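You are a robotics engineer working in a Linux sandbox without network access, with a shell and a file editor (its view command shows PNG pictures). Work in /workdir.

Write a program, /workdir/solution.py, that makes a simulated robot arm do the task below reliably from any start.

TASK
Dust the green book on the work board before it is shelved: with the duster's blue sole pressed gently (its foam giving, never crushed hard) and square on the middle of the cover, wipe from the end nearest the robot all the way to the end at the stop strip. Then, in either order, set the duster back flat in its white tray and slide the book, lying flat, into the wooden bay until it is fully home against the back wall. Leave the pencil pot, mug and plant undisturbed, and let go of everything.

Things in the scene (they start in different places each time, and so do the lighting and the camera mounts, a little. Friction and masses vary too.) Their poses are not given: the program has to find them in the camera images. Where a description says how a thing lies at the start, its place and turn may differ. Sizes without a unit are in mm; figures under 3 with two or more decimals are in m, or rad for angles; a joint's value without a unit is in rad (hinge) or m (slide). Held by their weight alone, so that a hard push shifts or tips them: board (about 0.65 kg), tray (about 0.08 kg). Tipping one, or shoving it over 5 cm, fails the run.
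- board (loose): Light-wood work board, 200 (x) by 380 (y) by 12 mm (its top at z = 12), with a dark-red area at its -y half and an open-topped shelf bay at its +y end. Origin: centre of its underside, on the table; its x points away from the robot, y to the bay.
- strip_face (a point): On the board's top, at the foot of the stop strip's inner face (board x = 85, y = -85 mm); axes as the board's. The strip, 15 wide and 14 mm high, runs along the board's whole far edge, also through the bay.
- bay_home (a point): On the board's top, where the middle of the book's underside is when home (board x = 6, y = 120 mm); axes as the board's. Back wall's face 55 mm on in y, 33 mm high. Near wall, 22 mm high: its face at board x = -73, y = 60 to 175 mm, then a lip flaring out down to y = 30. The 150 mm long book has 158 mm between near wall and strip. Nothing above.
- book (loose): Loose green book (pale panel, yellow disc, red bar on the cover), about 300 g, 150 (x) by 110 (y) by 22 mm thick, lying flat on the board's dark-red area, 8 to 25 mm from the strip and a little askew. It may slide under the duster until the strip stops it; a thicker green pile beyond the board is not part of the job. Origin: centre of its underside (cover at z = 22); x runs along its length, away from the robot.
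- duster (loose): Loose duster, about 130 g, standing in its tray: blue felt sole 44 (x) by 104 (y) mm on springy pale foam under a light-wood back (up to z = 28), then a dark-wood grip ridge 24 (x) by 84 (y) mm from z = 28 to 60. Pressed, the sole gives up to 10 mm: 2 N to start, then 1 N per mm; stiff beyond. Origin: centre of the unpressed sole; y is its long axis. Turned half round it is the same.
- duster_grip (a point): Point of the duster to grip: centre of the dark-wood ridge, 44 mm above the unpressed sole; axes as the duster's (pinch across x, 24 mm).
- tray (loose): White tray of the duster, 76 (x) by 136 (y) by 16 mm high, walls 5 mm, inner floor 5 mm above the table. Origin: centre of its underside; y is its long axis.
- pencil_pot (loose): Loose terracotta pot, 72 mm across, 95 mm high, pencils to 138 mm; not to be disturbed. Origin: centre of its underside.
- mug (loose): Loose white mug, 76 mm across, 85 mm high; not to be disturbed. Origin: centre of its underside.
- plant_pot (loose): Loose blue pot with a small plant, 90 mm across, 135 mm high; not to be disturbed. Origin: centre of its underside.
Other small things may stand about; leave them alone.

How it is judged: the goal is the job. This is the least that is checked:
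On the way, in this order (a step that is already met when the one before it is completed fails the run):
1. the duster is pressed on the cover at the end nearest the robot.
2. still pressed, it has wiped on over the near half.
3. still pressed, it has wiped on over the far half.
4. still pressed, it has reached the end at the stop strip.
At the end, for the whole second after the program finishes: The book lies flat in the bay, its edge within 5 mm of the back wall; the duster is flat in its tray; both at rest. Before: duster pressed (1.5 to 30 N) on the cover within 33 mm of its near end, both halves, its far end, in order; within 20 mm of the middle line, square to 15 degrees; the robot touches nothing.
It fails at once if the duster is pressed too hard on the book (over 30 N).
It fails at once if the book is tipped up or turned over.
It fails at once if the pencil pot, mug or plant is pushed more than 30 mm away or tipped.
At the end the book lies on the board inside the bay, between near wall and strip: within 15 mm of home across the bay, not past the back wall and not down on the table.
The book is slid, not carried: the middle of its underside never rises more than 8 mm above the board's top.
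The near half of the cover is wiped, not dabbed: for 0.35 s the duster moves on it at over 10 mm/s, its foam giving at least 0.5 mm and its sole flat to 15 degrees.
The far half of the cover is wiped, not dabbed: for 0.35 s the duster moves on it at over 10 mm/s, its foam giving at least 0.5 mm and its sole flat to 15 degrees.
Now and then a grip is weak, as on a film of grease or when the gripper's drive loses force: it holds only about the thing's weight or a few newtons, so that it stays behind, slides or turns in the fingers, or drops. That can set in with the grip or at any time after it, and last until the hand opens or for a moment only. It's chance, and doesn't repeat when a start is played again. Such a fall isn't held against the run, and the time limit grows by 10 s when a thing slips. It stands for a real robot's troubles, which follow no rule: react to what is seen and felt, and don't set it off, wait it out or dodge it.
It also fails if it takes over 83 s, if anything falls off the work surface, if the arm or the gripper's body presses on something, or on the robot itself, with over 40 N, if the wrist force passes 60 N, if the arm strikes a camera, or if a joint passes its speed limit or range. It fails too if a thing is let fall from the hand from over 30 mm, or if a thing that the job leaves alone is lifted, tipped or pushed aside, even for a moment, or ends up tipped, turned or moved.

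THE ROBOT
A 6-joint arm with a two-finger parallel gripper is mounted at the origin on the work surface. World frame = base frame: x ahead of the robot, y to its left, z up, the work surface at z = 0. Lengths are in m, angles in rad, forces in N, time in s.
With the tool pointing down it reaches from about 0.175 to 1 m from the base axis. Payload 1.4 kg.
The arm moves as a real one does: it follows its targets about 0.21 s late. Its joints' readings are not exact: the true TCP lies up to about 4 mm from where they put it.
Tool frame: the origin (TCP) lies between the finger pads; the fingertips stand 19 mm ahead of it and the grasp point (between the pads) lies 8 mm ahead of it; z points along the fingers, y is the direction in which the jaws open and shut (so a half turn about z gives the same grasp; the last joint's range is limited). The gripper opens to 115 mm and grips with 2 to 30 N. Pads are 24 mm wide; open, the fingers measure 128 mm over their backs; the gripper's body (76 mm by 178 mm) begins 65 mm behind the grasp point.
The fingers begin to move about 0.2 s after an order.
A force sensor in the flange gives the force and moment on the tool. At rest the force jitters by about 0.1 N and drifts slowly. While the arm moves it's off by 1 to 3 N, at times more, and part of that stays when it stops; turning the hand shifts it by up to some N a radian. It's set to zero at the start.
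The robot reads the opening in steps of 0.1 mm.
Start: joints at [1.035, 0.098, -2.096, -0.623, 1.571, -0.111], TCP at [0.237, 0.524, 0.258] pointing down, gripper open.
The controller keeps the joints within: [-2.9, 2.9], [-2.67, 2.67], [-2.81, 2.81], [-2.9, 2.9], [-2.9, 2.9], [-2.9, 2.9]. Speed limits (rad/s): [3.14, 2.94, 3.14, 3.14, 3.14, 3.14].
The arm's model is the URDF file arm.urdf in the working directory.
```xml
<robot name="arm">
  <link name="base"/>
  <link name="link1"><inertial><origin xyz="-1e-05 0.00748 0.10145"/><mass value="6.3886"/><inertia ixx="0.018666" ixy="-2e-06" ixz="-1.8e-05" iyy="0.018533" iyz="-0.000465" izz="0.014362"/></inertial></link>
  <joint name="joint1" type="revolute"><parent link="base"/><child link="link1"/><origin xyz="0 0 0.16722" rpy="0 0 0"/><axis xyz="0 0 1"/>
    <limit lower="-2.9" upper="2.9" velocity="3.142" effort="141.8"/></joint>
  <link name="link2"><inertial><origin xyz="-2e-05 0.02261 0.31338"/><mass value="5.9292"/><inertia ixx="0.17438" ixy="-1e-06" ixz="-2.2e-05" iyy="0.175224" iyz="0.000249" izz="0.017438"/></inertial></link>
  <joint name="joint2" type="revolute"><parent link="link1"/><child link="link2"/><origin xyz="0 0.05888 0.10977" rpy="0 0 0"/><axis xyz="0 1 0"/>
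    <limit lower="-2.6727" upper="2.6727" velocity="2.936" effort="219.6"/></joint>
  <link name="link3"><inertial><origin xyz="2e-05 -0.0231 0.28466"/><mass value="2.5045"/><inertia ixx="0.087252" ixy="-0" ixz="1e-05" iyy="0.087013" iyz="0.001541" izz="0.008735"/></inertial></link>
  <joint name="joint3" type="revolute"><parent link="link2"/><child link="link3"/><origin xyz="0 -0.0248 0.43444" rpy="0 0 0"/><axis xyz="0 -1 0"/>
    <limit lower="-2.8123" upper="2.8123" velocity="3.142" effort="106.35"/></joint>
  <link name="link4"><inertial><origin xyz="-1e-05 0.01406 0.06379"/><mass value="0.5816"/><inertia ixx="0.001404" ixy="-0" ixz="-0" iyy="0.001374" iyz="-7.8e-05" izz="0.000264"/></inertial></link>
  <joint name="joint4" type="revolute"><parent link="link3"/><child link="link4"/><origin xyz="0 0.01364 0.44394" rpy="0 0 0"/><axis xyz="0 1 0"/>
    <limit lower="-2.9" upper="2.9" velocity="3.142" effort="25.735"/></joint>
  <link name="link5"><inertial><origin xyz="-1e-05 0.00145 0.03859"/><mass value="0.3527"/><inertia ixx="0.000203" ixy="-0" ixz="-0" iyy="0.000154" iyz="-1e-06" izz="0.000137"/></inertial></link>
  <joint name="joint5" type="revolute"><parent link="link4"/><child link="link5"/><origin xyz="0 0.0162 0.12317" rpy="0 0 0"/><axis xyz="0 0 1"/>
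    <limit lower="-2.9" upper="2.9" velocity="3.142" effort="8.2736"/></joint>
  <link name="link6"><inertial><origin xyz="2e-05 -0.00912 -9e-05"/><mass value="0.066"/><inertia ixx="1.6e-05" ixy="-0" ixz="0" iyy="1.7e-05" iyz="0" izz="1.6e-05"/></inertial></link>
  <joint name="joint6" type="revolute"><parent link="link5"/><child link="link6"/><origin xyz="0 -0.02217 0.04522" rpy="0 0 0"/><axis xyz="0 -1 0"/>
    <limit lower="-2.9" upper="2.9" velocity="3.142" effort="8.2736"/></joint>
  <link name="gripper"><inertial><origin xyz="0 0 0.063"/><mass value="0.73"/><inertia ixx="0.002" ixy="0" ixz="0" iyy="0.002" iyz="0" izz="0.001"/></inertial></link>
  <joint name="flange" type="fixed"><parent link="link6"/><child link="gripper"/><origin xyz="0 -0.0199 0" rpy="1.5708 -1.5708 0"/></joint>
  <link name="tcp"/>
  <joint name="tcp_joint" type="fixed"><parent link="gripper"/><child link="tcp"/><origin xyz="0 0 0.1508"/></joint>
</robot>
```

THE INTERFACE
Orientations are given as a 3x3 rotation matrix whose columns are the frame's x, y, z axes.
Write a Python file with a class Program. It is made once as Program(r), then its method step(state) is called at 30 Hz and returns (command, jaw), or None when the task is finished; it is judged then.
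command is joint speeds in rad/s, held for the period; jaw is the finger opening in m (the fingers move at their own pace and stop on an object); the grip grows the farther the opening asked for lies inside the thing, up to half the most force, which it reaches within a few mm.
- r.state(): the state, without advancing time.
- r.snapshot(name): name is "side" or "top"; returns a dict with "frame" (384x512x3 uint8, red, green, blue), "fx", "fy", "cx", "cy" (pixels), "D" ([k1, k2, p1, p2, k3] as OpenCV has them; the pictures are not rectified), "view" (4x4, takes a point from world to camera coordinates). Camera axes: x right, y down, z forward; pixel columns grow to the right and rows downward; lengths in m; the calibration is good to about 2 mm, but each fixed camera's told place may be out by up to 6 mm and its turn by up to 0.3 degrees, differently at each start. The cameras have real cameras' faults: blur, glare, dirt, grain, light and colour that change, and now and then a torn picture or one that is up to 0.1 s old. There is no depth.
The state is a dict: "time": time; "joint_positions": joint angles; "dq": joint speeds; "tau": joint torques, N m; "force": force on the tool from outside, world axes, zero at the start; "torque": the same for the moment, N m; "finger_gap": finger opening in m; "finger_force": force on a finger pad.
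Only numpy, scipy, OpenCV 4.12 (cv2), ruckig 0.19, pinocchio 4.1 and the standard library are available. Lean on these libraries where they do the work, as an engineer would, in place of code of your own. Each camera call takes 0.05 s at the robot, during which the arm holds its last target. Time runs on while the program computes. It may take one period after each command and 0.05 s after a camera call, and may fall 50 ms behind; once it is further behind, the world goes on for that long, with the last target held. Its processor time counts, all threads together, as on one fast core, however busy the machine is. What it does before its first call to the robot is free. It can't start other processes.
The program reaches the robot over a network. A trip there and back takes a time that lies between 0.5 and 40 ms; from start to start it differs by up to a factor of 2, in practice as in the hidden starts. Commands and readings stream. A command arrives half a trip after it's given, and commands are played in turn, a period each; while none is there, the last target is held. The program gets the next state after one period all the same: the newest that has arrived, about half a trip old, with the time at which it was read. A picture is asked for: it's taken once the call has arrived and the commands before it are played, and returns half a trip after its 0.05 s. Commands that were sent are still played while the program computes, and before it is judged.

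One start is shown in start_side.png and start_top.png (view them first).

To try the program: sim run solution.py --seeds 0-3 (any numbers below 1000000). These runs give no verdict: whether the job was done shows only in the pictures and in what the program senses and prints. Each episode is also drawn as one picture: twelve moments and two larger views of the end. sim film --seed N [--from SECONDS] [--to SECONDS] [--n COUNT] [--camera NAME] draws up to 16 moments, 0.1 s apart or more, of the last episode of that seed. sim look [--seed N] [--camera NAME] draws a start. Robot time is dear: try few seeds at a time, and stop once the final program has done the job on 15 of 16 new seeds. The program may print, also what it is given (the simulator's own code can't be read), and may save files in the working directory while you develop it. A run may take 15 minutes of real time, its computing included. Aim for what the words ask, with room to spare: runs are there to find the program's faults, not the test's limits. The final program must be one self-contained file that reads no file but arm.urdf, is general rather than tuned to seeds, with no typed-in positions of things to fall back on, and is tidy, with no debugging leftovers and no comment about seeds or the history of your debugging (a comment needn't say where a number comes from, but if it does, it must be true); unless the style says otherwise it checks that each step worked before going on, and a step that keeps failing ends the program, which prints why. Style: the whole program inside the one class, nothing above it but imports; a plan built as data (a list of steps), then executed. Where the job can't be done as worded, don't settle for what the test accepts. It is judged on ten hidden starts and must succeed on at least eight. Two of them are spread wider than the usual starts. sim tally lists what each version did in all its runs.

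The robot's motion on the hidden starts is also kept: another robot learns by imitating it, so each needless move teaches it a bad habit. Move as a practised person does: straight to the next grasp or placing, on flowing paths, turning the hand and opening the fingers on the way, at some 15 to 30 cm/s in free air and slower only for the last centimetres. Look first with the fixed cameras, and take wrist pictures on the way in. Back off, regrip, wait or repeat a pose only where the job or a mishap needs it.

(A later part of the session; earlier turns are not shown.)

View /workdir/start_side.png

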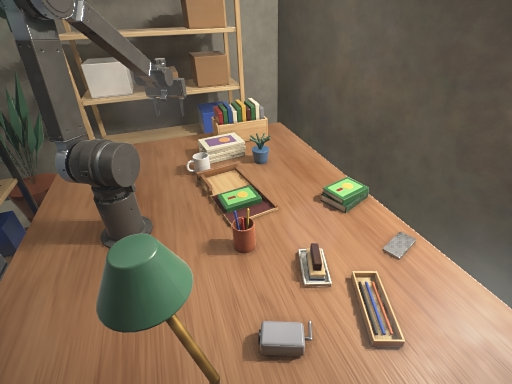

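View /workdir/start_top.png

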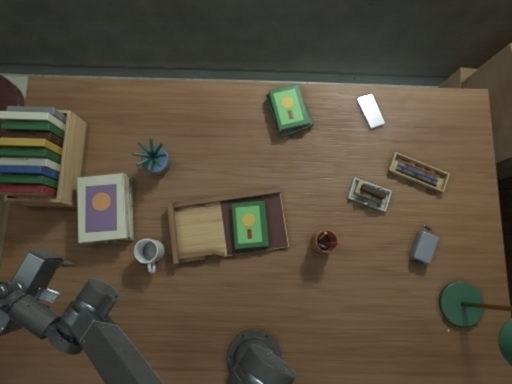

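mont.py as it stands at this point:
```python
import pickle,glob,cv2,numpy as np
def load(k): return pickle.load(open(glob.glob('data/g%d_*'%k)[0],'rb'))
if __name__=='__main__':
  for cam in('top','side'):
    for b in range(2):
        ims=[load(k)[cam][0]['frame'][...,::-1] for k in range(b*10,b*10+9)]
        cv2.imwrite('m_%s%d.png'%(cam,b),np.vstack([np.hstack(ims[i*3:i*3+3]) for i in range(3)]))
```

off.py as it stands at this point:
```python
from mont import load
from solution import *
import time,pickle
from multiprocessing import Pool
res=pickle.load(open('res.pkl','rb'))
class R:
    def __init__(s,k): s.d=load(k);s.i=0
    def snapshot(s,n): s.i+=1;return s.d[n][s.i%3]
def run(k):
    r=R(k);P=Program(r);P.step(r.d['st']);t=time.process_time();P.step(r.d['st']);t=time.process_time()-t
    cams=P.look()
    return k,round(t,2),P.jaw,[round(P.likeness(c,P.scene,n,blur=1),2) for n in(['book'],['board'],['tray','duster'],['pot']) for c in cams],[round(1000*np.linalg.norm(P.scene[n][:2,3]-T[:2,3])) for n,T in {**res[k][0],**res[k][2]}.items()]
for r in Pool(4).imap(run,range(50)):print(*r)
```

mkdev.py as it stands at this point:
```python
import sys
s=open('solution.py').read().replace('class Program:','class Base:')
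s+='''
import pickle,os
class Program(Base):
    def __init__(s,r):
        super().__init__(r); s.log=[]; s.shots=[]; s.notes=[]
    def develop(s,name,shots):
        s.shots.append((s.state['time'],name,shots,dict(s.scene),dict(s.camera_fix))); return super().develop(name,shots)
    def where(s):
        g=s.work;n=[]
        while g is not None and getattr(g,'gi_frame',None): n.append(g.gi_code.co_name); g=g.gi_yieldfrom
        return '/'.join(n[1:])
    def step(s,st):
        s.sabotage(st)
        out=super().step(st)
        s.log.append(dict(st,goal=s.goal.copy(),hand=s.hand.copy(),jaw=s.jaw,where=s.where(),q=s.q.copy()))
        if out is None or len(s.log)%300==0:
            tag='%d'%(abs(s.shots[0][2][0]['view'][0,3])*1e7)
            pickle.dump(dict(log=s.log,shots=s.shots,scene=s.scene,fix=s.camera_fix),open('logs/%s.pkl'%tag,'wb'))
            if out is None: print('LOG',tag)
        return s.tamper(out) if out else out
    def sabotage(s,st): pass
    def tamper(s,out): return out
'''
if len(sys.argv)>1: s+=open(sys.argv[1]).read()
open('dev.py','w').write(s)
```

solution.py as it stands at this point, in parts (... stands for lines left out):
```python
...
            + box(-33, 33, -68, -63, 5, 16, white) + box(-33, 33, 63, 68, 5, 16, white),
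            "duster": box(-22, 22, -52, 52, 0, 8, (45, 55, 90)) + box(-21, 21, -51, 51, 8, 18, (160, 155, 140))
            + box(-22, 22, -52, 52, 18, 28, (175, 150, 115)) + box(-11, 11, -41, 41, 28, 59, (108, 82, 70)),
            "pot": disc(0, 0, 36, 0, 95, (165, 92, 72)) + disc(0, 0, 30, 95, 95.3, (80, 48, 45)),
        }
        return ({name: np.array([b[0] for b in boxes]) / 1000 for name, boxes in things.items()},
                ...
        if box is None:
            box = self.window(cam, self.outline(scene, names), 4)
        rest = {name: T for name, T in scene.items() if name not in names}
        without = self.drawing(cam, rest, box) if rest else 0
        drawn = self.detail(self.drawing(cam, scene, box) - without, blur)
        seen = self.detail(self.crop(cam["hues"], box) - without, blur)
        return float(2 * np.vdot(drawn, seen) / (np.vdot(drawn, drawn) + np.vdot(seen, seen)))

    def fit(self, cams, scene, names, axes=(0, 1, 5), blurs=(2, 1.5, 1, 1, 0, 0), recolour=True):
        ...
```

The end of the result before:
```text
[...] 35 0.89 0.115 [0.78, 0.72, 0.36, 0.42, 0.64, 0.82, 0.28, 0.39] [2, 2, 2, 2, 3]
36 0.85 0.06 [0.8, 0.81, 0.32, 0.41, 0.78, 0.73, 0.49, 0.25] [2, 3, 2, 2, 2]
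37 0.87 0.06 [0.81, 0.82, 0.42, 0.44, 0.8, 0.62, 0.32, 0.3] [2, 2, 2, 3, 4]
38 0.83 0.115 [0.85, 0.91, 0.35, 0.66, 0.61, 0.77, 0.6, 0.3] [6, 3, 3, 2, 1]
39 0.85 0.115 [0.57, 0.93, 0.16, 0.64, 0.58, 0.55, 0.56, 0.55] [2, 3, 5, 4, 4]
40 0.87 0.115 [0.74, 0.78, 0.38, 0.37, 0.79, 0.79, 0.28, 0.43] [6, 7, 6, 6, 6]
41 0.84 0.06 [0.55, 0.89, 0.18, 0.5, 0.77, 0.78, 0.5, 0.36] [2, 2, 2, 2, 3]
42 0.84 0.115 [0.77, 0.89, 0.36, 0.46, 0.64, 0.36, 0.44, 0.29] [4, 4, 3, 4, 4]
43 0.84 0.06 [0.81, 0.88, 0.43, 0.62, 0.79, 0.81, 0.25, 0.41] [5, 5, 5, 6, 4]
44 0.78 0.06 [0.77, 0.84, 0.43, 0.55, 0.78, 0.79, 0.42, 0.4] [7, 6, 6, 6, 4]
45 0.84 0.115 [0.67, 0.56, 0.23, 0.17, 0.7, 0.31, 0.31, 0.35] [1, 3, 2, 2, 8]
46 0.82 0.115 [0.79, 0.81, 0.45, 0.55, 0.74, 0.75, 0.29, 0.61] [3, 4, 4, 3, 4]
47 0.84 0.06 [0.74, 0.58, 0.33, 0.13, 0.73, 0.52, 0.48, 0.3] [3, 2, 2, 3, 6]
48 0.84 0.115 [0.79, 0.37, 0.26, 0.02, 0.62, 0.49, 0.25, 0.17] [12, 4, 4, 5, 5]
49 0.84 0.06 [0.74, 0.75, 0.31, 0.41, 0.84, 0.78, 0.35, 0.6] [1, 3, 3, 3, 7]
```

```bash
cd /workdir; python3 - <<'E'
from mont import load
from solution import *
import pickle
res=pickle.load(open('res.pkl','rb'));P=Program(None);A=[]
for k in range(50):
    r=[]
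    for n in('top','side'):
        c=P.develop(n,load(k)[n]);p=res[k][2]['pot'][:3,3];d=(c['eye']-p)*[1,1,0];d/=np.linalg.norm(d)
        for q in(p+[0,0,.095],p+d*.036+[0,0,.045],p-d*.06+[0,.06,0]):
            u,v=np.int32(P.project(c,q)+.5);r.append(np.median(c['image'][v-1:v+2,u-1:u+2].reshape(-1,3),0))
    A.append(r)
print(np.median(A,0).round(),np.std(A,0).round())
s=open('solution.py').read()
s=s.replace('''        drawn = self.detail(self.drawing(cam, scene, box) - without, blur)
        seen = self.detail(self.crop(cam["hues"], box) - without, blur)
''','''        drawn = self.drawing(cam, scene, box) - without
        own = np.abs(drawn if rest else drawn - drawn[0, 0]).sum(2) > 10
        own = cv2.dilate(np.uint8(own), np.ones((5, 5)))[..., None]
        drawn, seen = (self.detail(picture, blur) * own for picture in (drawn, self.crop(cam["hues"], box) - without))
''').replace("+ np.vdot(seen, seen)))","+ np.vdot(seen, seen) + 1))")
s=s.replace('''        without = self.drawing(cam, rest, box) if rest else 0
''','''        without = self.drawing(cam, rest, box) if rest else self.hues(np.float32([[self.TABLE]]))
''').replace("np.abs(drawn if rest else drawn - drawn[0, 0])","np.abs(drawn)")
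open('solution.py','w').write(s)
E
```

```text
[[ 58.  34.  30.]
 [111.  72.  54.]
 [132.  95.  74.]
 [ 68.  33.  31.]
 [ 89.  47.  32.]
 [105.  64.  48.]] [[13. 13. 14.]
 [25. 17. 15.]
 [32. 28. 25.]
 [26. 24. 23.]
 [28. 20. 18.]
 [42. 34. 30.]]
```

```bash
cd /workdir; sed -i 's/(165, 92, 72)/(145, 82, 60)/; s/(80, 48, 45)/(64, 36, 32)/' solution.py; OMP_NUM_THREADS=1 python3 off.py | awk 'NR%1==0' | cut -c1-110; python3 mkdev.py; sim run dev.py --seeds 3 --film
```

```text
0.0 s, look at the table: the pot is not to be seen
0.0 s, look at the table: the board is not to be seen
0 0.9 0.115 [0.7, 0.83, 0.21, 0.36, 0.79, 0.73, 0.14, 0.22] [1, 3, 2, 2, 5]
1 0.89 0.06 [0.75, 0.84, 0.46, 0.55, 0.8, 0.76, 0.23, 0.29] [5, 5, 5, 6, 15]
2 0.88 0.06 [0.82, 0.46, 0.4, 0.15, 0.84, 0.78, 0.14, 0.45] [21, 1, 2, 1, 4]
3 0.86 0.06 [0.77, 0.74, 0.45, 0.36, 0.76, 0.78, 0.2, 0.48] [1, 1, 1, 1, 7]
4 0.83 0.06 [0.76, 0.72, 0.36, 0.21, 0.76, 0.42, 0.33, 0.38] [5, 3, 4, 3, 4]
5 0.89 0.06 [0.77, 0.77, 0.39, 0.34, 0.7, 0.5, 0.33, 0.21] [3, 2, 3, 2, 7]
6 0.87 0.06 [0.83, 0.88, 0.52, 0.58, 0.81, 0.8, 0.29, 0.25] [4, 3, 3, 3, 4]
7 0.83 0.115 [0.73, 0.88, 0.41, 0.48, 0.75, 0.84, 0.22, 0.46] [5, 5, 5, 5, 7]
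8 0.83 0.06 [0.85, 0.94, 0.46, 0.74, 0.78, 0.69, 0.45, 0.19] [2, 1, 1, 1, 1]
9 0.88 0.06 [0.77, 0.87, 0.28, 0.49, 0.79, 0.82, 0.42, 0.65] [4, 3, 2, 2, 1]
10 0.86 0.06 [0.81, 0.86, 0.49, 0.53, 0.77, 0.83, 0.27, 0.47] [2, 3, 2, 2, 5]
11 0.89 0.06 [0.53, 0.96, 0.24, 0.73, 0.48, 0.85, 0.38, 0.26] [4, 4, 3, 5, 6]
12 0.87 0.06 [0.81, 0.94, 0.5, 0.68, 0.77, 0.83, 0.48, 0.19] [2, 1, 1, 2, 2]
13 0.89 0.06 [0.75, 0.71, 0.37, 0.27, 0.78, 0.59, 0.38, 0.33] [3, 3, 3, 4, 5]
14 0.94 0.115 [0.65, 0.88, 0.26, 0.61, 0.57, 0.84, 0.7, 0.51] [1, 2, 1, 2, 3]
15 0.87 0.06 [0.7, 0.93, 0.29, 0.67, 0.72, 0.72, 0.66, 0.33] [2, 1, 0, 0, 1]
16 0.86 0.06 [0.83, 0.75, 0.53, 0.34, 0.78, 0.82, 0.19, 0.59] [4, 4, 5, 5, 7]
17 0.8 0.06 [0.78, 0.94, 0.45, 0.78, 0.77, 0.87, 0.55, 0.33] [4, 3, 3, 3, 3]
18 0.81 0.06 [0.75, 0.89, 0.42, 0.65, 0.72, 0.86, 0.21, 0.4] [2, 1, 1, 2, 4]
19 0.89 0.115 [0.76, 0.95, 0.41, 0.78, 0.7, 0.86, 0.61, 0.43] [3, 2, 3, 3, 5]
20 0.8 0.06 [0.76, 0.81, 0.4, 0.34, 0.79, 0.68, 0.36, 0.43] [3, 2, 2, 2, 4]
21 0.9 0.06 [0.74, 0.92, 0.39, 0.65, 0.66, 0.84, 0.54, 0.35] [2, 3, 3, 4, 2]
22 0.86 0.06 [0.85, 0.85, 0.52, 0.47, 0.79, 0.76, 0.5, 0.25] [1, 2, 1, 2, 2]
23 0.9 0.115 [0.72, 0.86, 0.36, 0.38, 0.76, 0.7, 0.36, 0.64] [6, 5, 4, 4, 3]
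24 0.85 0.115 [0.77, 0.64, 0.39, 0.18, 0.79, 0.82, 0.14, 0.66] [4, 5, 5, 5, 7]
25 0.86 0.06 [0.77, 0.87, 0.28, 0.42, 0.63, 0.59, 0.56, 0.39] [3, 3, 4, 4, 2]
26 0.87 0.06 [0.83, 0.88, 0.5, 0.59, 0.75, 0.79, 0.25, 0.35] [4, 3, 3, 4, 7]
27 0.89 0.06 [0.77, 0.88, 0.31, 0.49, 0.81, 0.83, 0.48, 0.55] [13, 4, 5, 5, 5]
28 0.89 0.06 [0.72, 0.47, 0.31, 0.04, 0.8, 0.64, 0.21, 0.37] [2, 2, 1, 2, 5]
29 0.89 0.115 [0.74, 0.96, 0.36, 0.73, 0.6, 0.76, 0.67, 0.34] [2, 1, 1, 1, 3]
30 0.88 0.06 [0.79, 0.96, 0.45, 0.72, 0.74, 0.91, 0.43, 0.54] [1, 4, 3, 3, 3]
31 0.95 0.115 [0.8, 0.79, 0.44, 0.56, 0.77, 0.78, 0.22, 0.32] [6, 4, 5, 5, 4]
32 0.89 0.06 [0.74, 0.74, 0.32, 0.22, 0.78, 0.74, 0.17, 0.45] [8, 2, 2, 2, 10]
33 0.92 0.06 [0.79, 0.87, 0.46, 0.49, 0.83, 0.84, 0.26, 0.54] [1, 1, 1, 2, 1]
34 0.87 0.06 [0.73, 0.9, 0.37, 0.59, 0.62, 0.74, 0.43, 0.29] [3, 2, 3, 3, 2]
35 0.95 0.115 [0.78, 0.78, 0.41, 0.55, 0.8, 0.83, 0.3, 0.41] [2, 2, 2, 2, 3]
36 0.87 0.06 [0.76, 0.82, 0.33, 0.45, 0.79, 0.74, 0.57, 0.35] [2, 3, 2, 2, 2]
37 0.89 0.06 [0.77, 0.83, 0.44, 0.51, 0.8, 0.71, 0.28, 0.34] [2, 2, 2, 3, 4]
38 0.89 0.115 [0.83, 0.93, 0.38, 0.73, 0.64, 0.78, 0.67, 0.35] [6, 3, 3, 2, 1]
39 0.92 0.115 [0.55, 0.94, 0.17, 0.75, 0.61, 0.71, 0.6, 0.58] [2, 3, 5, 4, 4]
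40 0.89 0.115 [0.75, 0.78, 0.4, 0.42, 0.79, 0.82, 0.29, 0.49] [6, 7, 6, 6, 6]
41 0.84 0.06 [0.54, 0.91, 0.19, 0.56, 0.74, 0.79, 0.49, 0.41] [2, 2, 2, 2, 3]
42 0.86 0.115 [0.76, 0.91, 0.38, 0.6, 0.68, 0.54, 0.5, 0.32] [4, 4, 3, 4, 4]
43 0.89 0.06 [0.8, 0.9, 0.46, 0.66, 0.78, 0.83, 0.25, 0.43] [5, 5, 5, 6, 5]
44 0.78 0.06 [0.76, 0.87, 0.46, 0.61, 0.78, 0.8, 0.46, 0.45] [7, 6, 6, 6, 4]
45 0.88 0.115 [0.65, 0.61, 0.23, 0.19, 0.71, 0.43, 0.23, 0.39] [1, 3, 2, 2, 7]
46 0.84 0.115 [0.78, 0.84, 0.47, 0.65, 0.72, 0.76, 0.27, 0.61] [3, 4, 4, 3, 4]
47 0.91 0.06 [0.74, 0.61, 0.35, 0.16, 0.74, 0.59, 0.51, 0.37] [3, 2, 2, 3, 6]
48 0.9 0.06 [0.83, 0.49, 0.29, 0.07, 0.78, 0.67, 0.21, 0.28] [12, 4, 4, 5, 5]
49 0.93 0.06 [0.76, 0.77, 0.33, 0.47, 0.83, 0.81, 0.38, 0.67] [1, 3, 3, 3, 6]
seed 3: ran (20.57 s, 0.88 s of it while the program computed)
  peaks (forces smoothed over 0.04 s; joint_speed as a share of its limit): {'wrist_N': 19.22, 'joint_speed': 0.26}
  printed:
    Done at 18.8 s.
    LOG 78552
seed 3 drawn, picture: /workdir/pics/film_51_3.png
1 run
```

View /workdir/pics/film_51_3.png

```bash
cd /workdir; python3 -c "import matplotlib; print(matplotlib.__version__)"; cat > tab.py <<'E'
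import pickle,sys,numpy as np
d=pickle.load(open('logs/%s.pkl'%sys.argv[1],'rb'));a,b,n=float(sys.argv[2]),float(sys.argv[3]),int(sys.argv[4])
np.set_printoptions(suppress=True,linewidth=200,formatter={'float':'{:6.1f}'.format})
for l in d['log'][::n]:
    if a<=l['time']<=b: print('%5.2f'%l['time'],l['goal'][:3]*1e3,l['hand'][:3,3]*1e3,l['force'],np.array(l['torque'])*100,'%3.0f %5.1f %4.1f'%(l['jaw']*1e3,l['finger_gap']*1e3,l['finger_force']),l['where'][:34])
E
python3 tab.py 78552 0 20 3
```

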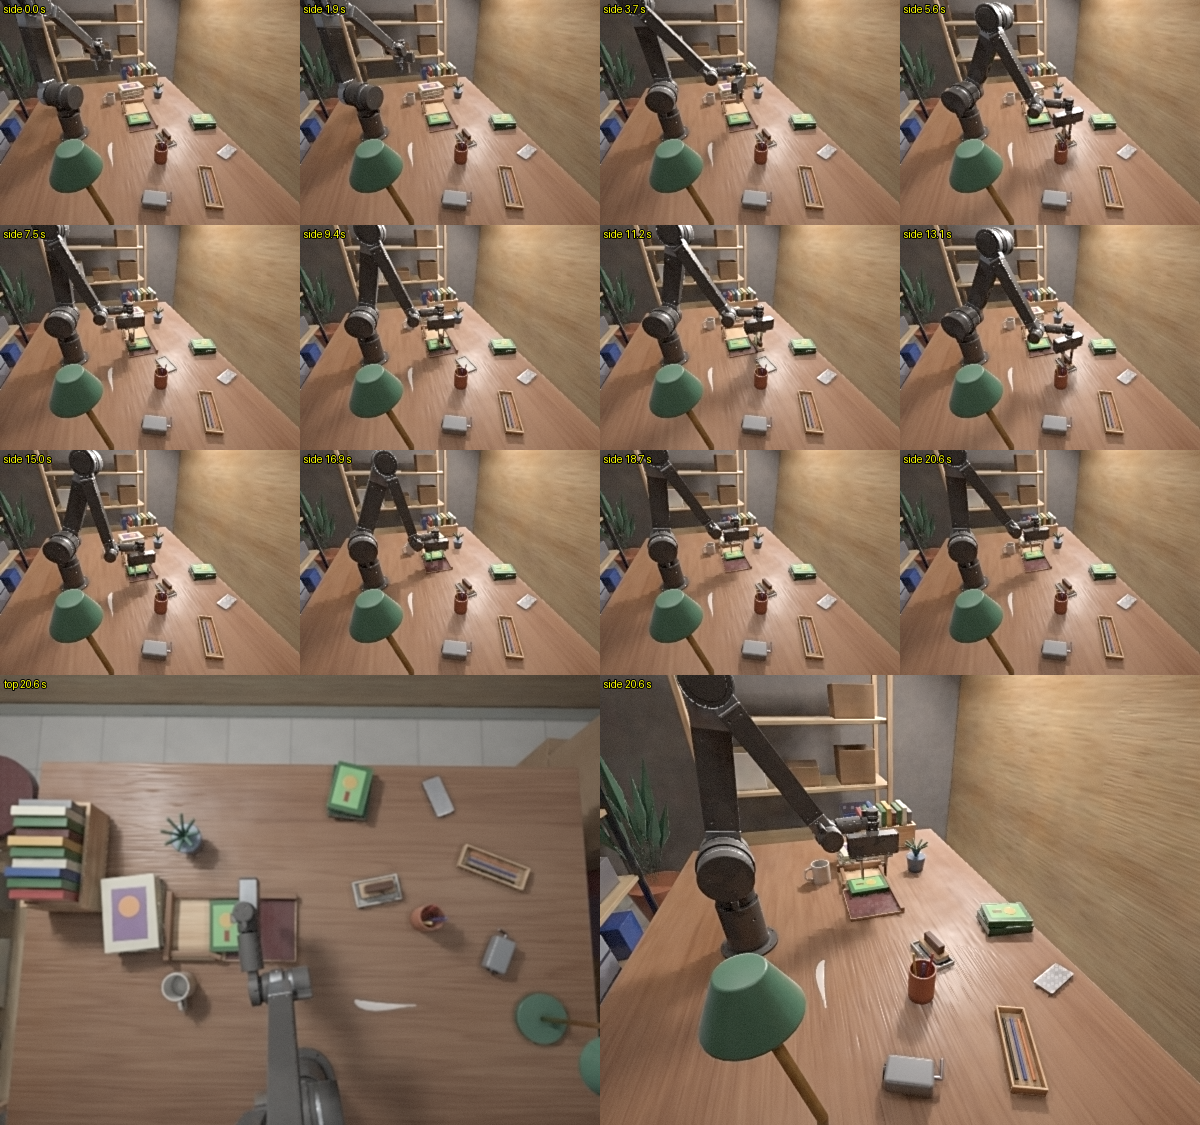

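```text
 0.00 [ 236.9  523.8  249.1] [ 236.9  523.8  249.1] [   0.0    0.0    0.0] [  -0.4    0.1    0.3] 115 115.1  0.0 survey
 1.40 [ 237.4  522.7  248.9] [ 236.9  523.8  249.1] [   0.1   -0.0   -0.4] [  -0.5   -0.3    0.4]  60 115.0  0.0 pick_duster/travel
 1.50 [ 240.4  515.7  247.7] [ 236.9  523.8  249.1] [  -0.2   -0.4   -0.1] [  -0.3   -0.3    0.5]  60 115.0  0.0 pick_duster/travel
 1.60 [ 246.5  501.2  245.2] [ 237.6  523.0  249.1] [  -0.8   -0.1    0.4] [   2.3    1.0    0.2]  60 111.5  0.0 pick_duster/travel
 1.70 [ 255.6  479.5  241.5] [ 240.1  517.6  248.2] [  -0.3    0.7    0.7] [   4.1    2.3    0.9]  60  97.8  0.0 pick_duster/travel
 1.80 [ 266.1  454.7  237.3] [ 245.1  505.4  245.9] [  -0.2    0.1   -0.6] [   2.5    2.1    0.1]  60  82.2  0.0 pick_duster/travel
 1.90 [ 276.7  429.7  233.1] [ 252.9  487.0  242.9] [  -0.3   -0.7   -1.6] [   0.8    2.0   -0.1]  60  66.3  0.0 pick_duster/travel
 2.00 [ 287.2  404.7  228.8] [ 262.3  464.8  239.4] [  -0.6    0.3    0.6] [  -0.3    0.1   -0.4]  60  60.8  0.0 pick_duster/travel
 2.10 [ 297.7  379.8  224.6] [ 272.5  440.9  235.5] [  -1.5   -0.6   -0.0] [  -0.5    0.6   -0.4]  60  60.1  0.0 pick_duster/travel
 2.20 [ 308.3  354.8  220.3] [ 282.9  416.4  231.5] [  -0.1    0.4   -0.7] [  -0.8    0.9    0.4]  60  60.1  0.0 pick_duster/travel
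 2.30 [ 318.8  329.8  216.1] [ 293.4  391.6  227.3] [   1.7   -1.1   -0.6] [  -1.1    0.3   -0.7]  60  60.0  0.0 pick_duster/travel
 2.40 [ 329.4  304.9  211.8] [ 303.9  366.8  223.1] [   0.2   -1.5    1.7] [  -2.3   -0.1   -1.2]  60  60.0  0.0 pick_duster/travel
 2.50 [ 339.9  279.9  207.6] [ 314.4  341.9  218.8] [   0.2   -2.1   -0.5] [  -1.0   -1.6   -1.7]  60  60.0  0.0 pick_duster/travel
 2.60 [ 350.4  254.9  203.4] [ 324.9  317.0  214.6] [   0.7   -1.0   -1.7] [  -2.4   -0.7   -0.7]  60  60.0  0.0 pick_duster/travel
 2.70 [ 361.0  229.9  199.1] [ 335.4  292.1  210.4] [   1.1   -0.9   -2.2] [  -2.3   -0.3   -1.4]  60  60.0  0.0 pick_duster/travel
 2.80 [ 371.5  205.0  194.9] [ 345.9  267.2  206.1] [   0.5   -2.5   -1.1] [  -3.3   -0.8   -1.7]  60  60.0  0.0 pick_duster/travel
 2.90 [ 382.1  180.0  190.6] [ 356.3  242.3  201.9] [  -0.4   -1.5   -1.9] [  -3.2   -1.8   -1.2]  60  60.0  0.0 pick_duster/travel
 3.00 [ 392.6  155.0  186.4] [ 366.8  217.4  197.7] [  -0.5   -2.1   -1.4] [  -3.5    0.3   -1.7]  60  60.0  0.0 pick_duster/travel
 3.10 [ 403.1  130.1  182.1] [ 377.5  192.6  194.1] [  -1.9   -2.6   -0.6] [  -3.8   -0.6   -2.4]  60  60.0  0.0 pick_duster/travel
 3.20 [ 413.7  105.1  177.9] [ 388.0  167.8  190.2] [   0.2   -2.4   -0.5] [  -3.5   -1.5   -1.3]  60  60.0  0.0 pick_duster/travel
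 3.30 [ 424.2   80.1  173.6] [ 398.5  142.9  186.0] [   0.8   -2.9   -0.7] [  -4.4   -0.5   -2.3]  60  60.0  0.0 pick_duster/travel
 3.40 [ 434.8   55.2  169.4] [ 408.5  117.9  181.3] [  -0.8   -3.3   -0.8] [  -5.0    0.3   -2.0]  60  60.0  0.0 pick_duster/travel
 3.50 [ 445.3   30.2  165.2] [ 418.5   93.0  176.7] [  -0.8   -3.5   -0.6] [  -5.0    0.3   -2.6]  60  60.0  0.0 pick_duster/travel
 3.60 [ 455.8    5.2  160.9] [ 429.1   68.2  172.6] [  -1.1   -2.7    0.1] [  -4.8   -0.1   -1.3]  60  60.0  0.0 pick_duster/travel
 3.70 [ 466.4  -19.7  156.7] [ 439.6   43.3  168.4] [   0.4   -2.7   -0.5] [  -5.0    0.6   -2.0]  60  60.0  0.0 pick_duster/travel
 3.80 [ 476.9  -44.7  152.4] [ 450.1   18.4  164.3] [   0.3   -1.7   -0.8] [  -4.0    0.2   -1.9]  60  60.0  0.0 pick_duster/travel
 3.90 [ 487.5  -69.7  148.2] [ 460.6   -6.5  160.1] [  -0.2   -3.2   -0.1] [  -5.8    0.7   -1.9]  60  60.0  0.0 pick_duster/travel
 4.00 [ 498.0  -94.7  143.9] [ 471.1  -31.4  155.9] [  -0.1   -4.4    0.4] [  -5.9    0.4   -1.1]  60  60.0  0.0 pick_duster/travel
 4.10 [ 508.5 -119.6  139.7] [ 481.6  -56.3  151.7] [  -0.6   -3.5    0.0] [  -6.4    0.8   -1.8]  60  60.0  0.0 pick_duster/travel
 4.20 [ 519.1 -144.6  135.5] [ 492.1  -81.3  147.5] [   1.1   -3.1   -0.7] [  -5.8    1.0   -2.3]  60  60.0  0.0 pick_duster/travel
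 4.30 [ 529.5 -169.2  129.3] [ 502.6 -106.2  143.3] [  -0.3   -3.6    0.1] [  -6.1    1.2   -2.1]  60  60.0  0.0 pick_duster/travel
 4.40 [ 539.0 -191.8  116.3] [ 513.2 -131.2  139.1] [  -0.8   -3.6    0.3] [  -6.3    2.0   -1.7]  60  60.0  0.0 pick_duster/travel
 4.50 [ 545.5 -207.1   95.5] [ 524.0 -156.0  133.6] [  -2.2   -3.2   -0.3] [  -7.6    2.4   -2.1]  60  60.0  0.0 pick_duster/travel
 4.60 [ 547.3 -211.4   76.2] [ 534.3 -179.1  123.9] [  -1.6   -3.3    0.9] [  -9.3    0.9   -2.1]  60  60.0  0.0 pick_duster/travel
 4.70 [ 547.5 -212.0   64.8] [ 541.8 -196.7  107.5] [  -1.1   -3.7    1.5] [ -11.5    0.6   -2.3]  60  60.0  0.0 pick_duster/travel
 4.80 [ 547.5 -212.0   57.6] [ 544.5 -206.0   88.2] [  -1.7   -3.7   -2.1] [  -9.6    0.3   -1.6]  60  60.0  0.0 pick_duster/travel
 4.90 [ 547.5 -212.0   51.1] [ 544.9 -209.6   72.9] [  -2.6   -3.5   -1.2] [  -8.4    2.9   -1.7]  60  60.0  0.0 pick_duster/travel
 5.00 [ 547.5 -212.0   49.0] [ 545.7 -211.1   63.3] [  -2.2   -4.1   -1.0] [  -7.2    4.0   -1.2]  60  60.0  0.0 pick_duster/travel
 5.10 [ 547.5 -212.0   49.0] [ 546.8 -211.8   56.9] [  -1.7   -4.5   -0.1] [  -7.4    2.2   -1.0]  60  60.0  0.0 pick_duster/wait
 5.20 [ 547.5 -212.0   49.0] [ 547.3 -212.0   52.9] [  -2.0   -3.9   -0.8] [  -6.2    2.5   -1.3]  12  60.0  0.0 pick_duster/wait
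 5.30 [ 547.5 -212.0   49.0] [ 547.6 -212.2   51.4] [  -2.1   -3.5   -0.6] [  -6.0    3.4   -1.3]  12  60.0  0.0 pick_duster/wait
 5.40 [ 547.5 -212.0   49.0] [ 547.9 -212.3   51.0] [  -2.0   -3.7   -0.0] [  -6.9    2.9   -1.6]  12  59.4  0.0 pick_duster/wait
 5.50 [ 547.5 -212.0   49.0] [ 548.0 -212.4   50.7] [  -2.1   -3.8   -0.5] [  -6.7    3.5   -1.4]  12  47.7  0.0 pick_duster/wait
 5.60 [ 547.5 -212.0   49.0] [ 547.9 -212.4   50.3] [  -1.7   -3.9   -0.2] [  -7.1    2.0   -1.1]  12  32.3  0.0 pick_duster/wait
 5.70 [ 547.5 -212.0   49.4] [ 547.9 -212.3   50.0] [  -2.2   -3.2    0.8] [   0.8   11.2   -0.2]  12  24.0 15.0 wipe_cover/set_down/travel
 5.80 [ 547.5 -212.0   55.0] [ 547.9 -212.3   49.9] [  -1.8   -3.4    1.0] [  -0.4   10.3   -0.9]  12  24.0 15.0 wipe_cover/set_down/travel
 5.90 [ 547.5 -212.0   69.4] [ 547.9 -212.3   50.0] [  -1.3   -3.6    0.7] [  -9.1  -12.1   -1.5]  12  24.0 15.0 wipe_cover/set_down/travel
 6.00 [ 545.0 -208.7   90.9] [ 546.9 -211.9   52.7] [  -2.8   -3.6   -3.0] [  -5.9    2.9   -1.6]  12  24.0 15.0 wipe_cover/set_down/travel
 6.10 [ 533.6 -193.9  104.7] [ 546.7 -211.7   63.8] [  -1.4   -4.7   -2.8] [  -7.9    1.4   -0.7]  12  24.0 15.0 wipe_cover/set_down/travel
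 6.20 [ 519.1 -174.9  106.0] [ 545.4 -209.0   81.9] [  -1.9   -6.0   -1.7] [ -12.7   -1.0   -1.9]  12  24.0 15.0 wipe_cover/set_down/travel
 6.30 [ 504.6 -155.9  106.0] [ 539.3 -199.5   98.3] [  -1.6   -4.5   -0.6] [ -10.9   -2.9   -1.3]  12  24.0 15.0 wipe_cover/set_down/travel
 6.40 [ 490.0 -136.9  106.0] [ 527.3 -183.8  105.5] [  -0.9   -3.3   -2.4] [  -9.0    2.3   -0.8]  12  24.0 15.0 wipe_cover/set_down/travel
 6.50 [ 475.5 -117.9  106.0] [ 512.8 -165.5  106.9] [  -2.0   -4.1   -1.1] [  -6.7    2.4   -0.4]  12  24.0 15.0 wipe_cover/set_down/travel
 6.60 [ 460.9  -98.9  106.0] [ 498.3 -146.7  107.1] [  -1.4   -4.1    0.2] [  -6.1    2.6   -0.4]  12  24.0 15.0 wipe_cover/set_down/travel
 6.70 [ 446.4  -79.9  106.0] [ 483.9 -127.7  107.2] [  -1.9   -3.1   -1.9] [  -7.2    1.9   -0.6]  12  24.0 15.0 wipe_cover/set_down/travel
 6.80 [ 431.8  -60.9  106.0] [ 469.4 -108.7  107.3] [  -1.5   -4.4   -2.4] [  -7.0    2.3   -1.4]  12  24.0 15.0 wipe_cover/set_down/travel
 6.90 [ 417.2  -41.9  106.0] [ 454.9  -89.7  107.3] [  -1.6   -4.2   -2.5] [  -6.9    2.9   -1.3]  12  24.0 15.0 wipe_cover/set_down/travel
 7.00 [ 402.7  -22.9  106.0] [ 440.4  -70.6  107.3] [  -1.1   -4.3   -1.4] [  -7.6    3.3   -0.2]  12  24.0 15.0 wipe_cover/set_down/travel
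 7.10 [ 388.2   -4.0  105.7] [ 425.9  -51.5  107.3] [  -1.0   -3.8   -2.1] [  -7.1    2.7   -0.6]  12  24.0 15.0 wipe_cover/set_down/travel
 7.20 [ 376.7   11.1   99.3] [ 411.4  -32.5  107.3] [  -1.8   -4.4   -1.7] [  -7.5    1.6   -0.1]  12  24.0 15.0 wipe_cover/set_down/travel
 7.30 [ 372.3   16.8   90.2] [ 397.6  -13.9  106.8] [  -2.1   -3.9   -2.1] [  -3.9    5.5   -0.7]  12  24.0 15.0 wipe_cover/set_down/travel
 7.40 [ 371.5   17.9   86.1] [ 386.3    1.2  103.4] [  -2.6   -3.4   -2.0] [  -2.5    7.0   -0.4]  12  24.0 15.0 wipe_cover/set_down/travel
 7.50 [ 371.1   18.3   83.7] [ 378.6   10.5   96.9] [  -1.2   -3.7   -1.3] [  -3.5    6.0   -0.6]  12  24.0 15.0 wipe_cover/set_down/travel
 7.60 [ 370.9   18.6   81.2] [ 374.7   14.8   90.6] [  -2.4   -4.1   -1.0] [  -5.7    5.2   -0.9]  12  24.0 15.0 wipe_cover/set_down/travel
 7.70 [ 370.8   18.7   78.7] [ 373.2   16.6   86.3] [  -2.2   -4.1   -1.2] [  -6.6    4.2   -0.8]  12  24.0 15.0 wipe_cover/set_down/travel
 7.80 [ 370.7   18.8   76.2] [ 372.5   17.5   83.4] [  -2.3   -4.7   -1.4] [  -6.4    2.8   -0.7]  12  24.0 15.0 wipe_cover/set_down/travel
 7.90 [ 370.7   18.8   73.7] [ 372.0   18.0   80.8] [  -2.7   -4.1   -0.7] [  -7.3    3.1   -0.3]  12  24.0 15.0 wipe_cover/set_down/travel
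 8.00 [ 370.7   18.8   71.2] [ 371.6   18.3   78.2] [  -2.7   -3.5    0.1] [  -7.5    1.5   -1.2]  12  24.0 15.0 wipe_cover/set_down/travel
 8.10 [ 370.7   18.8   69.7] [ 371.7   18.3   75.8] [  -3.8   -4.9    3.4] [ -26.7   43.7   -0.7]  12  24.0 15.0 wipe_cover/set_down/travel
 8.20 [ 370.7   18.8   73.6] [ 371.7   18.4   73.4] [  -4.4   -5.8    5.4] [ -38.6   47.7   -1.1]  12  24.0 15.0 wipe_cover/wait
 8.30 [ 371.1   18.8   73.7] [ 371.7   18.4   72.5] [  -2.2   -5.7    6.8] [ -43.7    5.8   -1.3]  12  24.0 15.0 wipe_cover
 8.40 [ 376.3   18.6   73.9] [ 371.7   18.4   73.2] [  -3.5   -6.1    5.9] [ -41.2   34.2   -1.1]  12  24.0 15.0 wipe_cover
 8.50 [ 385.2   18.4   74.0] [ 371.8   18.4   73.6] [  -5.3   -5.9    5.2] [ -40.8   58.9   -0.3]  12  24.0 15.0 wipe_cover
 8.60 [ 394.2   18.1   74.0] [ 374.6   18.6   73.9] [  -5.5   -3.5    5.0] [  -7.7   66.7   -1.3]  12  24.0 15.0 wipe_cover
 8.70 [ 403.2   17.9   74.0] [ 381.6   18.5   74.4] [  -5.6   -3.5    4.6] [  -5.8   63.8   -0.9]  12  24.0 15.0 wipe_cover
 8.80 [ 412.2   17.6   73.9] [ 390.0   18.2   74.5] [  -5.8   -3.5    4.5] [  -5.8   62.9   -1.4]  12  24.0 15.0 wipe_cover
 8.90 [ 421.2   17.3   73.8] [ 398.9   17.9   74.4] [  -5.3   -4.0    4.0] [  -5.7   62.0   -1.9]  12  24.0 15.0 wipe_cover
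 9.00 [ 430.2   17.0   73.7] [ 408.0   17.6   74.3] [  -4.5   -4.3    4.4] [  -6.7   63.4   -0.9]  12  24.0 15.0 wipe_cover
 9.10 [ 439.2   16.8   73.6] [ 416.9   17.4   74.2] [  -4.6   -3.4    4.7] [  -6.0   64.2   -1.6]  12  24.0 15.0 wipe_cover
 9.20 [ 448.2   16.5   73.6] [ 425.9   17.1   74.1] [  -5.7   -3.8    4.8] [  -6.4   65.6   -1.0]  12  24.0 15.0 wipe_cover
 9.30 [ 457.2   16.2   73.5] [ 434.9   16.8   74.0] [  -6.0   -3.7    5.8] [  -5.8   66.3   -1.5]  12  24.0 15.0 wipe_cover
 9.40 [ 466.2   16.0   73.6] [ 443.9   16.6   74.0] [  -5.9   -4.0    5.4] [  -6.5   67.3   -1.3]  12  24.0 15.0 wipe_cover
 9.50 [ 475.3   15.7   73.7] [ 452.9   16.3   73.9] [  -5.0   -4.7    6.3] [  -7.1   66.4   -1.6]  12  24.0 15.0 wipe_cover
 9.60 [ 484.3   15.4   73.8] [ 461.9   16.0   74.0] [  -6.1   -3.9    5.8] [  -6.4   68.5   -1.2]  12  24.0 15.0 wipe_cover
 9.70 [ 493.3   15.2   73.9] [ 470.9   15.8   74.0] [  -6.2   -4.2    5.4] [  -7.1   67.4   -1.4]  12  24.0 15.0 wipe_cover
 9.80 [ 501.9   14.9   74.0] [ 479.9   15.5   74.1] [  -5.9   -3.5    5.4] [  -7.1   66.6   -1.6]  12  24.0 15.0 wipe_cover
 9.90 [ 505.7   14.8   74.0] [ 488.9   15.3   74.2] [  -5.6   -4.1    5.7] [  -7.2   67.6   -1.8]  12  24.0 15.0 wipe_cover
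10.00 [ 505.8   14.8   74.1] [ 497.3   15.0   74.4] [  -5.2   -3.7    4.3] [  -6.0   66.0   -0.1]  12  24.0 15.0 wipe_cover/wait
10.10 [ 505.8   14.8   74.1] [ 502.8   14.8   74.4] [  -4.5   -3.3    4.5] [  -5.9   67.7   -0.6]  12  24.0 15.0 wipe_cover/wait
10.20 [ 505.8   14.8   74.1] [ 504.9   14.8   74.3] [  -5.6   -4.2    5.2] [  -8.2   71.6   -1.3]  12  24.0 15.0 return_duster/set_down/travel
10.30 [ 505.8   14.8   77.2] [ 505.6   14.8   74.3] [  -5.7   -4.5    5.1] [  -8.9   72.7   -1.4]  12  24.0 15.0 return_duster/set_down/travel
10.40 [ 506.0   14.0   88.6] [ 505.7   14.8   74.3] [  -4.8   -4.2    4.4] [ -11.4   52.3   -2.0]  12  24.0 15.0 return_duster/set_down/travel
10.50 [ 508.4    1.2  102.6] [ 505.7   14.8   76.1] [  -1.8   -4.2    3.2] [ -14.2  -25.8   -1.1]  12  24.0 15.0 return_duster/set_down/travel
10.60 [ 512.7  -21.7  106.0] [ 504.8   13.5   83.0] [  -2.6   -3.1   -2.8] [   1.2    5.5   -1.5]  12  24.0 15.0 return_duster/set_down/travel
10.70 [ 517.1  -45.0  106.0] [ 507.2    4.5   94.9] [  -2.0   -2.9   -1.8] [   0.2    4.5   -1.1]  12  24.0 15.0 return_duster/set_down/travel
10.80 [ 521.5  -68.4  106.0] [ 512.0  -12.5  103.5] [  -2.9   -2.6   -1.1] [  -2.7    3.1   -0.7]  12  24.0 15.0 return_duster/set_down/travel
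10.90 [ 525.9  -91.7  106.0] [ 516.2  -33.3  106.4] [  -2.8   -3.8   -1.8] [  -4.6    2.9   -1.1]  12  24.0 15.0 return_duster/set_down/travel
11.00 [ 530.3 -115.1  106.0] [ 520.2  -55.7  107.2] [  -1.0   -3.8   -1.9] [  -5.9    4.1   -1.6]  12  24.0 15.0 return_duster/set_down/travel
11.10 [ 534.7 -138.4  106.0] [ 524.4  -78.7  107.3] [  -1.8   -3.2   -1.8] [  -5.3    3.0   -0.9]  12  24.0 15.0 return_duster/set_down/travel
11.20 [ 539.0 -161.8  106.0] [ 528.8 -101.9  107.3] [  -1.6   -2.2   -1.4] [  -6.0    3.2   -0.3]  12  24.0 15.0 return_duster/set_down/travel
11.30 [ 543.4 -185.1  105.5] [ 533.2 -125.1  107.3] [  -2.2   -4.0   -2.9] [  -6.5    2.9   -1.4]  12  24.0 15.0 return_duster/set_down/travel
11.40 [ 547.2 -205.4   94.9] [ 537.6 -148.5  107.4] [  -2.0   -2.8   -3.0] [  -6.0    3.2   -1.3]  12  24.0 15.0 return_duster/set_down/travel
11.50 [ 548.5 -211.8   75.2] [ 542.4 -171.7  106.7] [  -2.0   -3.5   -1.0] [  -8.0    2.6   -1.5]  12  24.0 15.0 return_duster/set_down/travel
11.60 [ 548.5 -212.0   62.4] [ 547.0 -192.0  100.3] [  -1.5   -4.5   -0.8] [ -12.5    0.9   -1.8]  12  24.0 15.0 return_duster/set_down/travel
11.70 [ 548.5 -212.0   57.5] [ 549.0 -203.9   86.2] [  -1.9   -4.4   -0.9] [ -12.6    1.2   -2.4]  12  24.0 15.0 return_duster/set_down/travel
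11.80 [ 548.5 -212.0   55.0] [ 548.0 -208.2   71.0] [  -2.4   -3.7   -2.6] [  -9.7    2.4   -1.0]  12  24.0 15.0 return_duster/set_down/travel
11.90 [ 548.5 -212.0   52.5] [ 547.6 -209.7   61.9] [  -1.3   -3.8   -1.7] [  -7.5    2.5   -1.3]  12  24.0 15.0 return_duster/set_down/travel
12.00 [ 548.5 -212.0   50.0] [ 548.3 -210.7   58.2] [  -1.5   -3.4   -1.5] [  -6.6    2.1   -1.7]  12  24.0 15.0 return_duster/set_down/travel
12.10 [ 548.5 -212.0   47.5] [ 549.2 -211.5   56.1] [  -2.1   -4.1   -0.9] [  -6.9    1.1   -1.6]  12  24.0 15.0 return_duster/set_down/travel
12.20 [ 548.5 -212.0   45.0] [ 549.3 -211.8   53.4] [  -2.3   -3.9   -1.2] [  -6.8    2.6   -1.1]  12  24.0 15.0 return_duster/set_down/travel
12.30 [ 548.5 -212.0   42.5] [ 549.1 -212.0   50.3] [  -2.2   -3.8   -1.0] [  -7.2    3.4   -1.8]  12  24.0 15.0 return_duster/set_down/travel
12.40 [ 548.5 -212.0   41.0] [ 549.4 -212.2   47.8] [  -2.7   -3.4    4.1] [   7.8   25.4   -1.7]  12  24.0 15.0 return_duster/set_down/travel
12.50 [ 548.5 -212.0   48.5] [ 549.6 -212.4   45.5] [  -3.0   -2.8    5.7] [  18.5   34.0   -1.7]  54  24.0 15.0 return_duster/release/wait
12.60 [ 548.5 -212.0   48.5] [ 549.6 -212.4   45.2] [  -2.2   -2.4    5.6] [  19.2   14.7   -1.0]  54  24.0 15.0 return_duster/release/wait
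12.70 [ 548.5 -212.0   48.5] [ 549.4 -212.4   47.0] [  -2.2   -3.8   -0.4] [  -6.4    1.9   -1.6]  54  27.4  0.0 return_duster/release/wait
13.01 [ 548.5 -212.0   48.9] [ 548.8 -212.2   48.7] [  -1.8   -3.8   -0.7] [  -6.1    2.7   -1.1]  54  53.8  0.0 shelve_book/travel
13.11 [ 548.5 -212.0   54.5] [ 548.7 -212.2   48.8] [  -1.9   -4.0   -1.0] [  -5.8    2.8   -2.1]  54  54.0  0.0 shelve_book/travel
13.21 [ 548.4 -211.9   68.9] [ 548.5 -212.1   49.3] [  -2.1   -3.3   -0.8] [  -6.5    2.0   -1.3]  54  54.0  0.0 shelve_book/travel
13.31 [ 543.4 -205.8   90.4] [ 547.9 -211.8   53.1] [  -2.3   -3.8   -1.2] [  -6.1    2.3   -1.3]  80  54.0  0.0 shelve_book/travel
13.41 [ 526.4 -185.3  100.0] [ 547.2 -211.4   64.0] [  -1.7   -4.9   -1.2] [  -8.1    1.5   -1.9]  80  54.0  0.0 shelve_book/travel
13.51 [ 507.4 -162.4  100.0] [ 544.1 -207.2   81.6] [  -0.3   -4.0   -1.2] [ -12.1   -2.7   -0.4]  80  54.6  0.0 shelve_book/travel
13.61 [ 488.4 -139.5  100.0] [ 534.0 -193.8   95.7] [  -1.5   -5.2   -1.6] [ -10.8   -2.8   -1.6]  80  66.2  0.0 shelve_book/travel
13.71 [ 469.4 -116.5  100.0] [ 517.1 -173.6  100.5] [  -2.2   -4.6   -1.0] [  -7.7    2.2   -1.2]  80  77.8  0.0 shelve_book/travel
13.81 [ 450.4  -93.6   99.9] [ 498.4 -151.3  101.3] [  -2.5   -5.7    0.0] [  -7.0    1.7   -1.0]  80  79.8  0.0 shelve_book/travel
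13.91 [ 433.8  -73.6   88.7] [ 479.7 -128.6  101.4] [  -1.0   -4.5   -0.9] [  -7.1    2.3   -1.5]  80  80.0  0.0 shelve_book/travel
14.01 [ 429.6  -68.5   65.9] [ 461.6 -106.1  100.9] [  -2.9   -4.0    0.6] [  -5.6    4.3   -1.0]  80  80.0  0.0 shelve_book/travel
14.11 [ 429.6  -68.5   50.7] [ 447.0  -87.4   94.4] [  -3.8   -2.7    0.5] [  -2.5    7.7   -0.8]  80  80.0  0.0 shelve_book/travel
14.21 [ 429.6  -68.5   41.9] [ 437.8  -76.8   79.1] [  -3.2   -3.8    0.2] [  -3.5    5.1   -1.1]  80  80.0  0.0 shelve_book/travel
14.31 [ 429.6  -68.5   34.2] [ 433.0  -72.2   62.0] [  -1.7   -3.1   -0.9] [  -5.4    5.0   -1.7]  80  80.0  0.0 shelve_book/travel
14.41 [ 429.6  -68.5   31.1] [ 431.1  -70.5   49.4] [  -1.8   -4.0   -0.4] [  -6.6    3.4   -0.8]  80  80.0  0.0 shelve_book/travel
14.51 [ 429.6  -68.4   31.0] [ 430.1  -69.8   40.6] [  -2.6   -2.9   -0.5] [  -6.6    3.6   -2.1]  80  80.0  0.0 shelve_book/travel
14.61 [ 429.5  -65.3   31.0] [ 429.3  -69.2   35.2] [  -2.4   -3.8   -0.4] [  -6.9    3.9   -0.8]  80  80.0  0.0 shelve_book/travel
14.71 [ 429.3  -55.7   31.0] [ 429.7  -68.7   33.3] [  -2.8   -3.7   -0.6] [  -8.0    3.6   -1.4]  80  80.0  0.0 shelve_book/travel
14.81 [ 431.0  -44.9   31.0] [ 430.7  -65.9   33.2] [  -2.1   -5.0   -0.2] [  -9.6    2.5   -0.8]  80  80.0  0.0 shelve_book/travel
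14.91 [ 434.8  -34.6   31.0] [ 431.3  -59.1   33.1] [  -2.7   -4.8   -0.5] [  -8.9    4.0   -1.8]  80  80.0  0.0 shelve_book/travel
15.01 [ 439.0  -24.4   31.0] [ 432.0  -49.8   32.6] [  -2.3   -6.8    0.7] [ -36.1  -14.2   -9.6]  80  80.0  0.9 shelve_book/travel
15.11 [ 443.2  -14.2   31.0] [ 434.3  -39.8   32.3] [  -2.2   -6.1    2.9] [ -48.8   17.5    4.9]  80  80.0  1.2 shelve_book/travel
15.21 [ 446.8   -3.8   31.0] [ 437.7  -29.5   31.8] [  -4.3   -6.4    2.2] [ -48.7   27.6    7.1]  80  80.0  1.2 shelve_book/travel
15.31 [ 448.0    7.1   31.0] [ 441.7  -19.3   31.6] [  -4.1   -6.6    1.7] [ -47.0   29.8    6.5]  80  80.0  1.2 shelve_book/travel
15.41 [ 447.6   18.1   31.0] [ 445.4   -8.9   31.5] [  -2.3   -6.2    1.3] [ -47.8   18.8    4.5]  80  80.0  1.2 shelve_book/travel
15.51 [ 447.2   29.1   31.0] [ 447.4    1.8   31.5] [  -1.3   -6.5    1.1] [ -48.0   10.7    3.1]  80  80.0  1.2 shelve_book/travel
15.61 [ 446.8   40.1   31.0] [ 447.8   12.7   31.5] [  -2.0   -6.3    1.8] [ -51.2    6.9    1.3]  80  80.0  1.3 shelve_book/travel
15.71 [ 446.4   51.1   31.0] [ 447.6   23.6   31.5] [  -0.9   -7.2    1.8] [ -52.6    2.4    1.8]  80  80.0  1.3 shelve_book/travel
15.81 [ 446.0   62.1   31.0] [ 447.3   34.6   31.5] [  -2.0   -7.1    2.0] [ -54.2    3.9    1.4]  80  80.0  1.4 shelve_book/travel
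15.91 [ 445.6   73.1   31.0] [ 447.1   45.5   31.5] [  -1.2   -8.1    1.8] [ -74.1   -4.5    1.2]  80  80.0  1.9 shelve_book/travel
16.01 [ 445.2   84.1   31.0] [ 446.7   56.5   31.5] [  -1.9   -8.3    2.3] [ -69.5    3.4    0.8]  80  80.0  1.8 shelve_book/travel
16.11 [ 444.8   95.1   31.0] [ 446.3   67.5   31.5] [  -2.6   -8.0    2.0] [ -72.0    3.3    1.0]  80  80.0  1.9 shelve_book/travel
16.21 [ 444.3  106.1   31.0] [ 445.9   78.6   31.5] [  -1.5   -8.5    3.8] [ -74.2    3.8    1.4]  80  80.0  2.0 shelve_book/travel
16.31 [ 443.9  117.1   31.0] [ 445.5   89.6   31.5] [  -1.6   -8.6    4.3] [ -75.1    2.7    1.0]  80  80.0  2.0 shelve_book/travel
16.41 [ 443.5  128.1   31.0] [ 445.1  100.7   31.5] [  -3.3   -8.9    3.9] [ -75.6    1.9    0.8]  80  80.0  2.0 shelve_book/travel
16.51 [ 443.1  138.9   31.0] [ 444.6  111.7   31.4] [  -2.8   -8.7    4.1] [ -74.7    3.9    1.0]  80  80.0  2.0 shelve_book/travel
16.61 [ 442.9  145.3   31.0] [ 444.2  122.7   31.4] [  -2.1   -8.0    4.6] [ -73.5    2.9    1.2]  80  80.0  2.0 shelve_book/travel
16.71 [ 442.8  147.4   31.0] [ 443.8  133.1   31.4] [  -1.8   -8.7    4.3] [ -66.1    1.9    0.1]  80  80.0  1.8 shelve_book/travel
16.81 [ 442.7  149.2   31.0] [ 443.5  140.7   31.4] [  -2.3   -7.6    2.5] [ -64.1    1.7    0.1]  80  80.0  1.8 shelve_book/travel
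16.91 [ 442.7  151.0   31.0] [ 443.2  144.9   31.3] [  -2.0   -7.0    3.8] [ -69.3    2.8    1.6]  80  80.0  1.9 shelve_book/travel
17.01 [ 442.6  152.8   31.0] [ 443.0  147.5   31.3] [  -2.0   -7.9    4.2] [ -73.4    4.5    3.0]  80  80.0  2.0 shelve_book/travel
17.11 [ 442.5  154.6   31.0] [ 442.9  149.6   31.3] [  -1.3   -8.0    4.1] [ -74.5    5.5    2.5]  80  80.0  2.0 shelve_book/travel
17.21 [ 442.5  156.4   31.0] [ 442.9  151.6   31.3] [  -1.4   -8.1    3.6] [ -73.0    5.6    2.0]  80  80.0  2.0 shelve_book/travel
17.31 [ 442.4  158.2   31.0] [ 442.8  153.5   31.3] [  -1.5   -7.8    3.3] [ -72.8    5.6    0.7]  80  80.0  1.9 shelve_book/travel
17.41 [ 442.3  160.0   31.0] [ 442.8  155.3   31.4] [  -1.1   -8.6    2.7] [ -84.8  -12.0   -0.9]  80  80.0  2.3 shelve_book/travel
17.51 [ 442.3  161.8   31.0] [ 443.1  156.9   31.4] [   1.7   -9.5   -0.9] [ -99.2  -54.5  -12.7]  80  80.0  2.6 shelve_book/travel
17.61 [ 442.2  163.6   31.0] [ 443.3  158.5   31.4] [   2.4   -9.7   -1.0] [-107.2  -65.9  -13.9]  80  80.0  2.8 shelve_book/travel
17.71 [ 442.2  164.6   31.0] [ 443.4  159.6   31.4] [   3.0  -14.4    0.4] [-196.2  -72.1   18.5]  80  80.0  5.3 shelve_book/travel
17.81 [ 442.2  163.3   31.0] [ 443.6  160.1   31.5] [   2.7  -20.0    2.1] [-299.7  -68.7   60.2]  80  80.0  8.2 shelve_book/travel
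17.91 [ 442.5  154.9   31.0] [ 443.8  160.3   31.5] [   2.6  -22.5    2.3] [-342.1  -72.8   78.0]  80  80.0  9.5 shelve_book/travel
18.01 [ 443.1  139.0   36.7] [ 443.8  160.2   31.5] [   2.4  -16.3    1.2] [-231.7  -69.4   51.1]  80  80.0  6.4 shelve_book/travel
18.11 [ 443.3  134.7   59.1] [ 443.1  157.2   31.1] [  -2.4   -4.1   -1.1] [  -2.8    1.0   -1.0]  80  80.0  0.0 shelve_book/travel
18.21 [ 443.3  134.7   83.1] [ 440.7  146.9   34.4] [  -1.2   -4.2   -1.2] [  -8.8    2.9   -1.6]  80  80.0  0.0 shelve_book/travel
18.31 [ 443.3  134.7  104.1] [ 440.1  139.9   48.5] [  -1.8   -3.1   -0.7] [  -7.8    3.6   -0.9]  80  80.0  0.0 shelve_book/travel
18.41 [ 443.3  134.7  116.8] [ 441.9  137.2   70.4] [  -2.9   -3.9   -0.6] [  -7.5    1.9   -1.4]  80  80.0  0.0 shelve_book/travel
18.51 [ 443.3  134.7  120.9] [ 443.2  136.4   92.3] [  -0.5   -4.1    0.7] [  -7.3    2.3   -0.5]  80  80.0  0.0 shelve_book/travel
18.61 [ 443.3  134.7  121.0] [ 443.7  136.1  108.5] [  -1.2   -3.1   -0.3] [  -6.0    3.2   -1.0]  80  80.0  0.0 shelve_book/wait
18.71 [ 443.3  134.7  121.0] [ 443.7  135.9  117.1] [  -2.4   -3.3   -1.1] [  -5.7    3.2   -1.7]  80  80.0  0.0 shelve_book/wait
18.81 [ 443.3  134.7  121.0] [ 443.2  135.4  119.2] [  -1.8   -3.5   -1.1] [  -5.5    2.8   -1.4]  80  80.0  0.0 check_duster
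Traceback (most recent call last):
  File "<string>", line 1, in <module>
    import matplotlib; print(matplotlib.__version__)
    ^^^^^^^^^^^^^^^^^
ModuleNotFoundError: No module named 'matplotlib'
```

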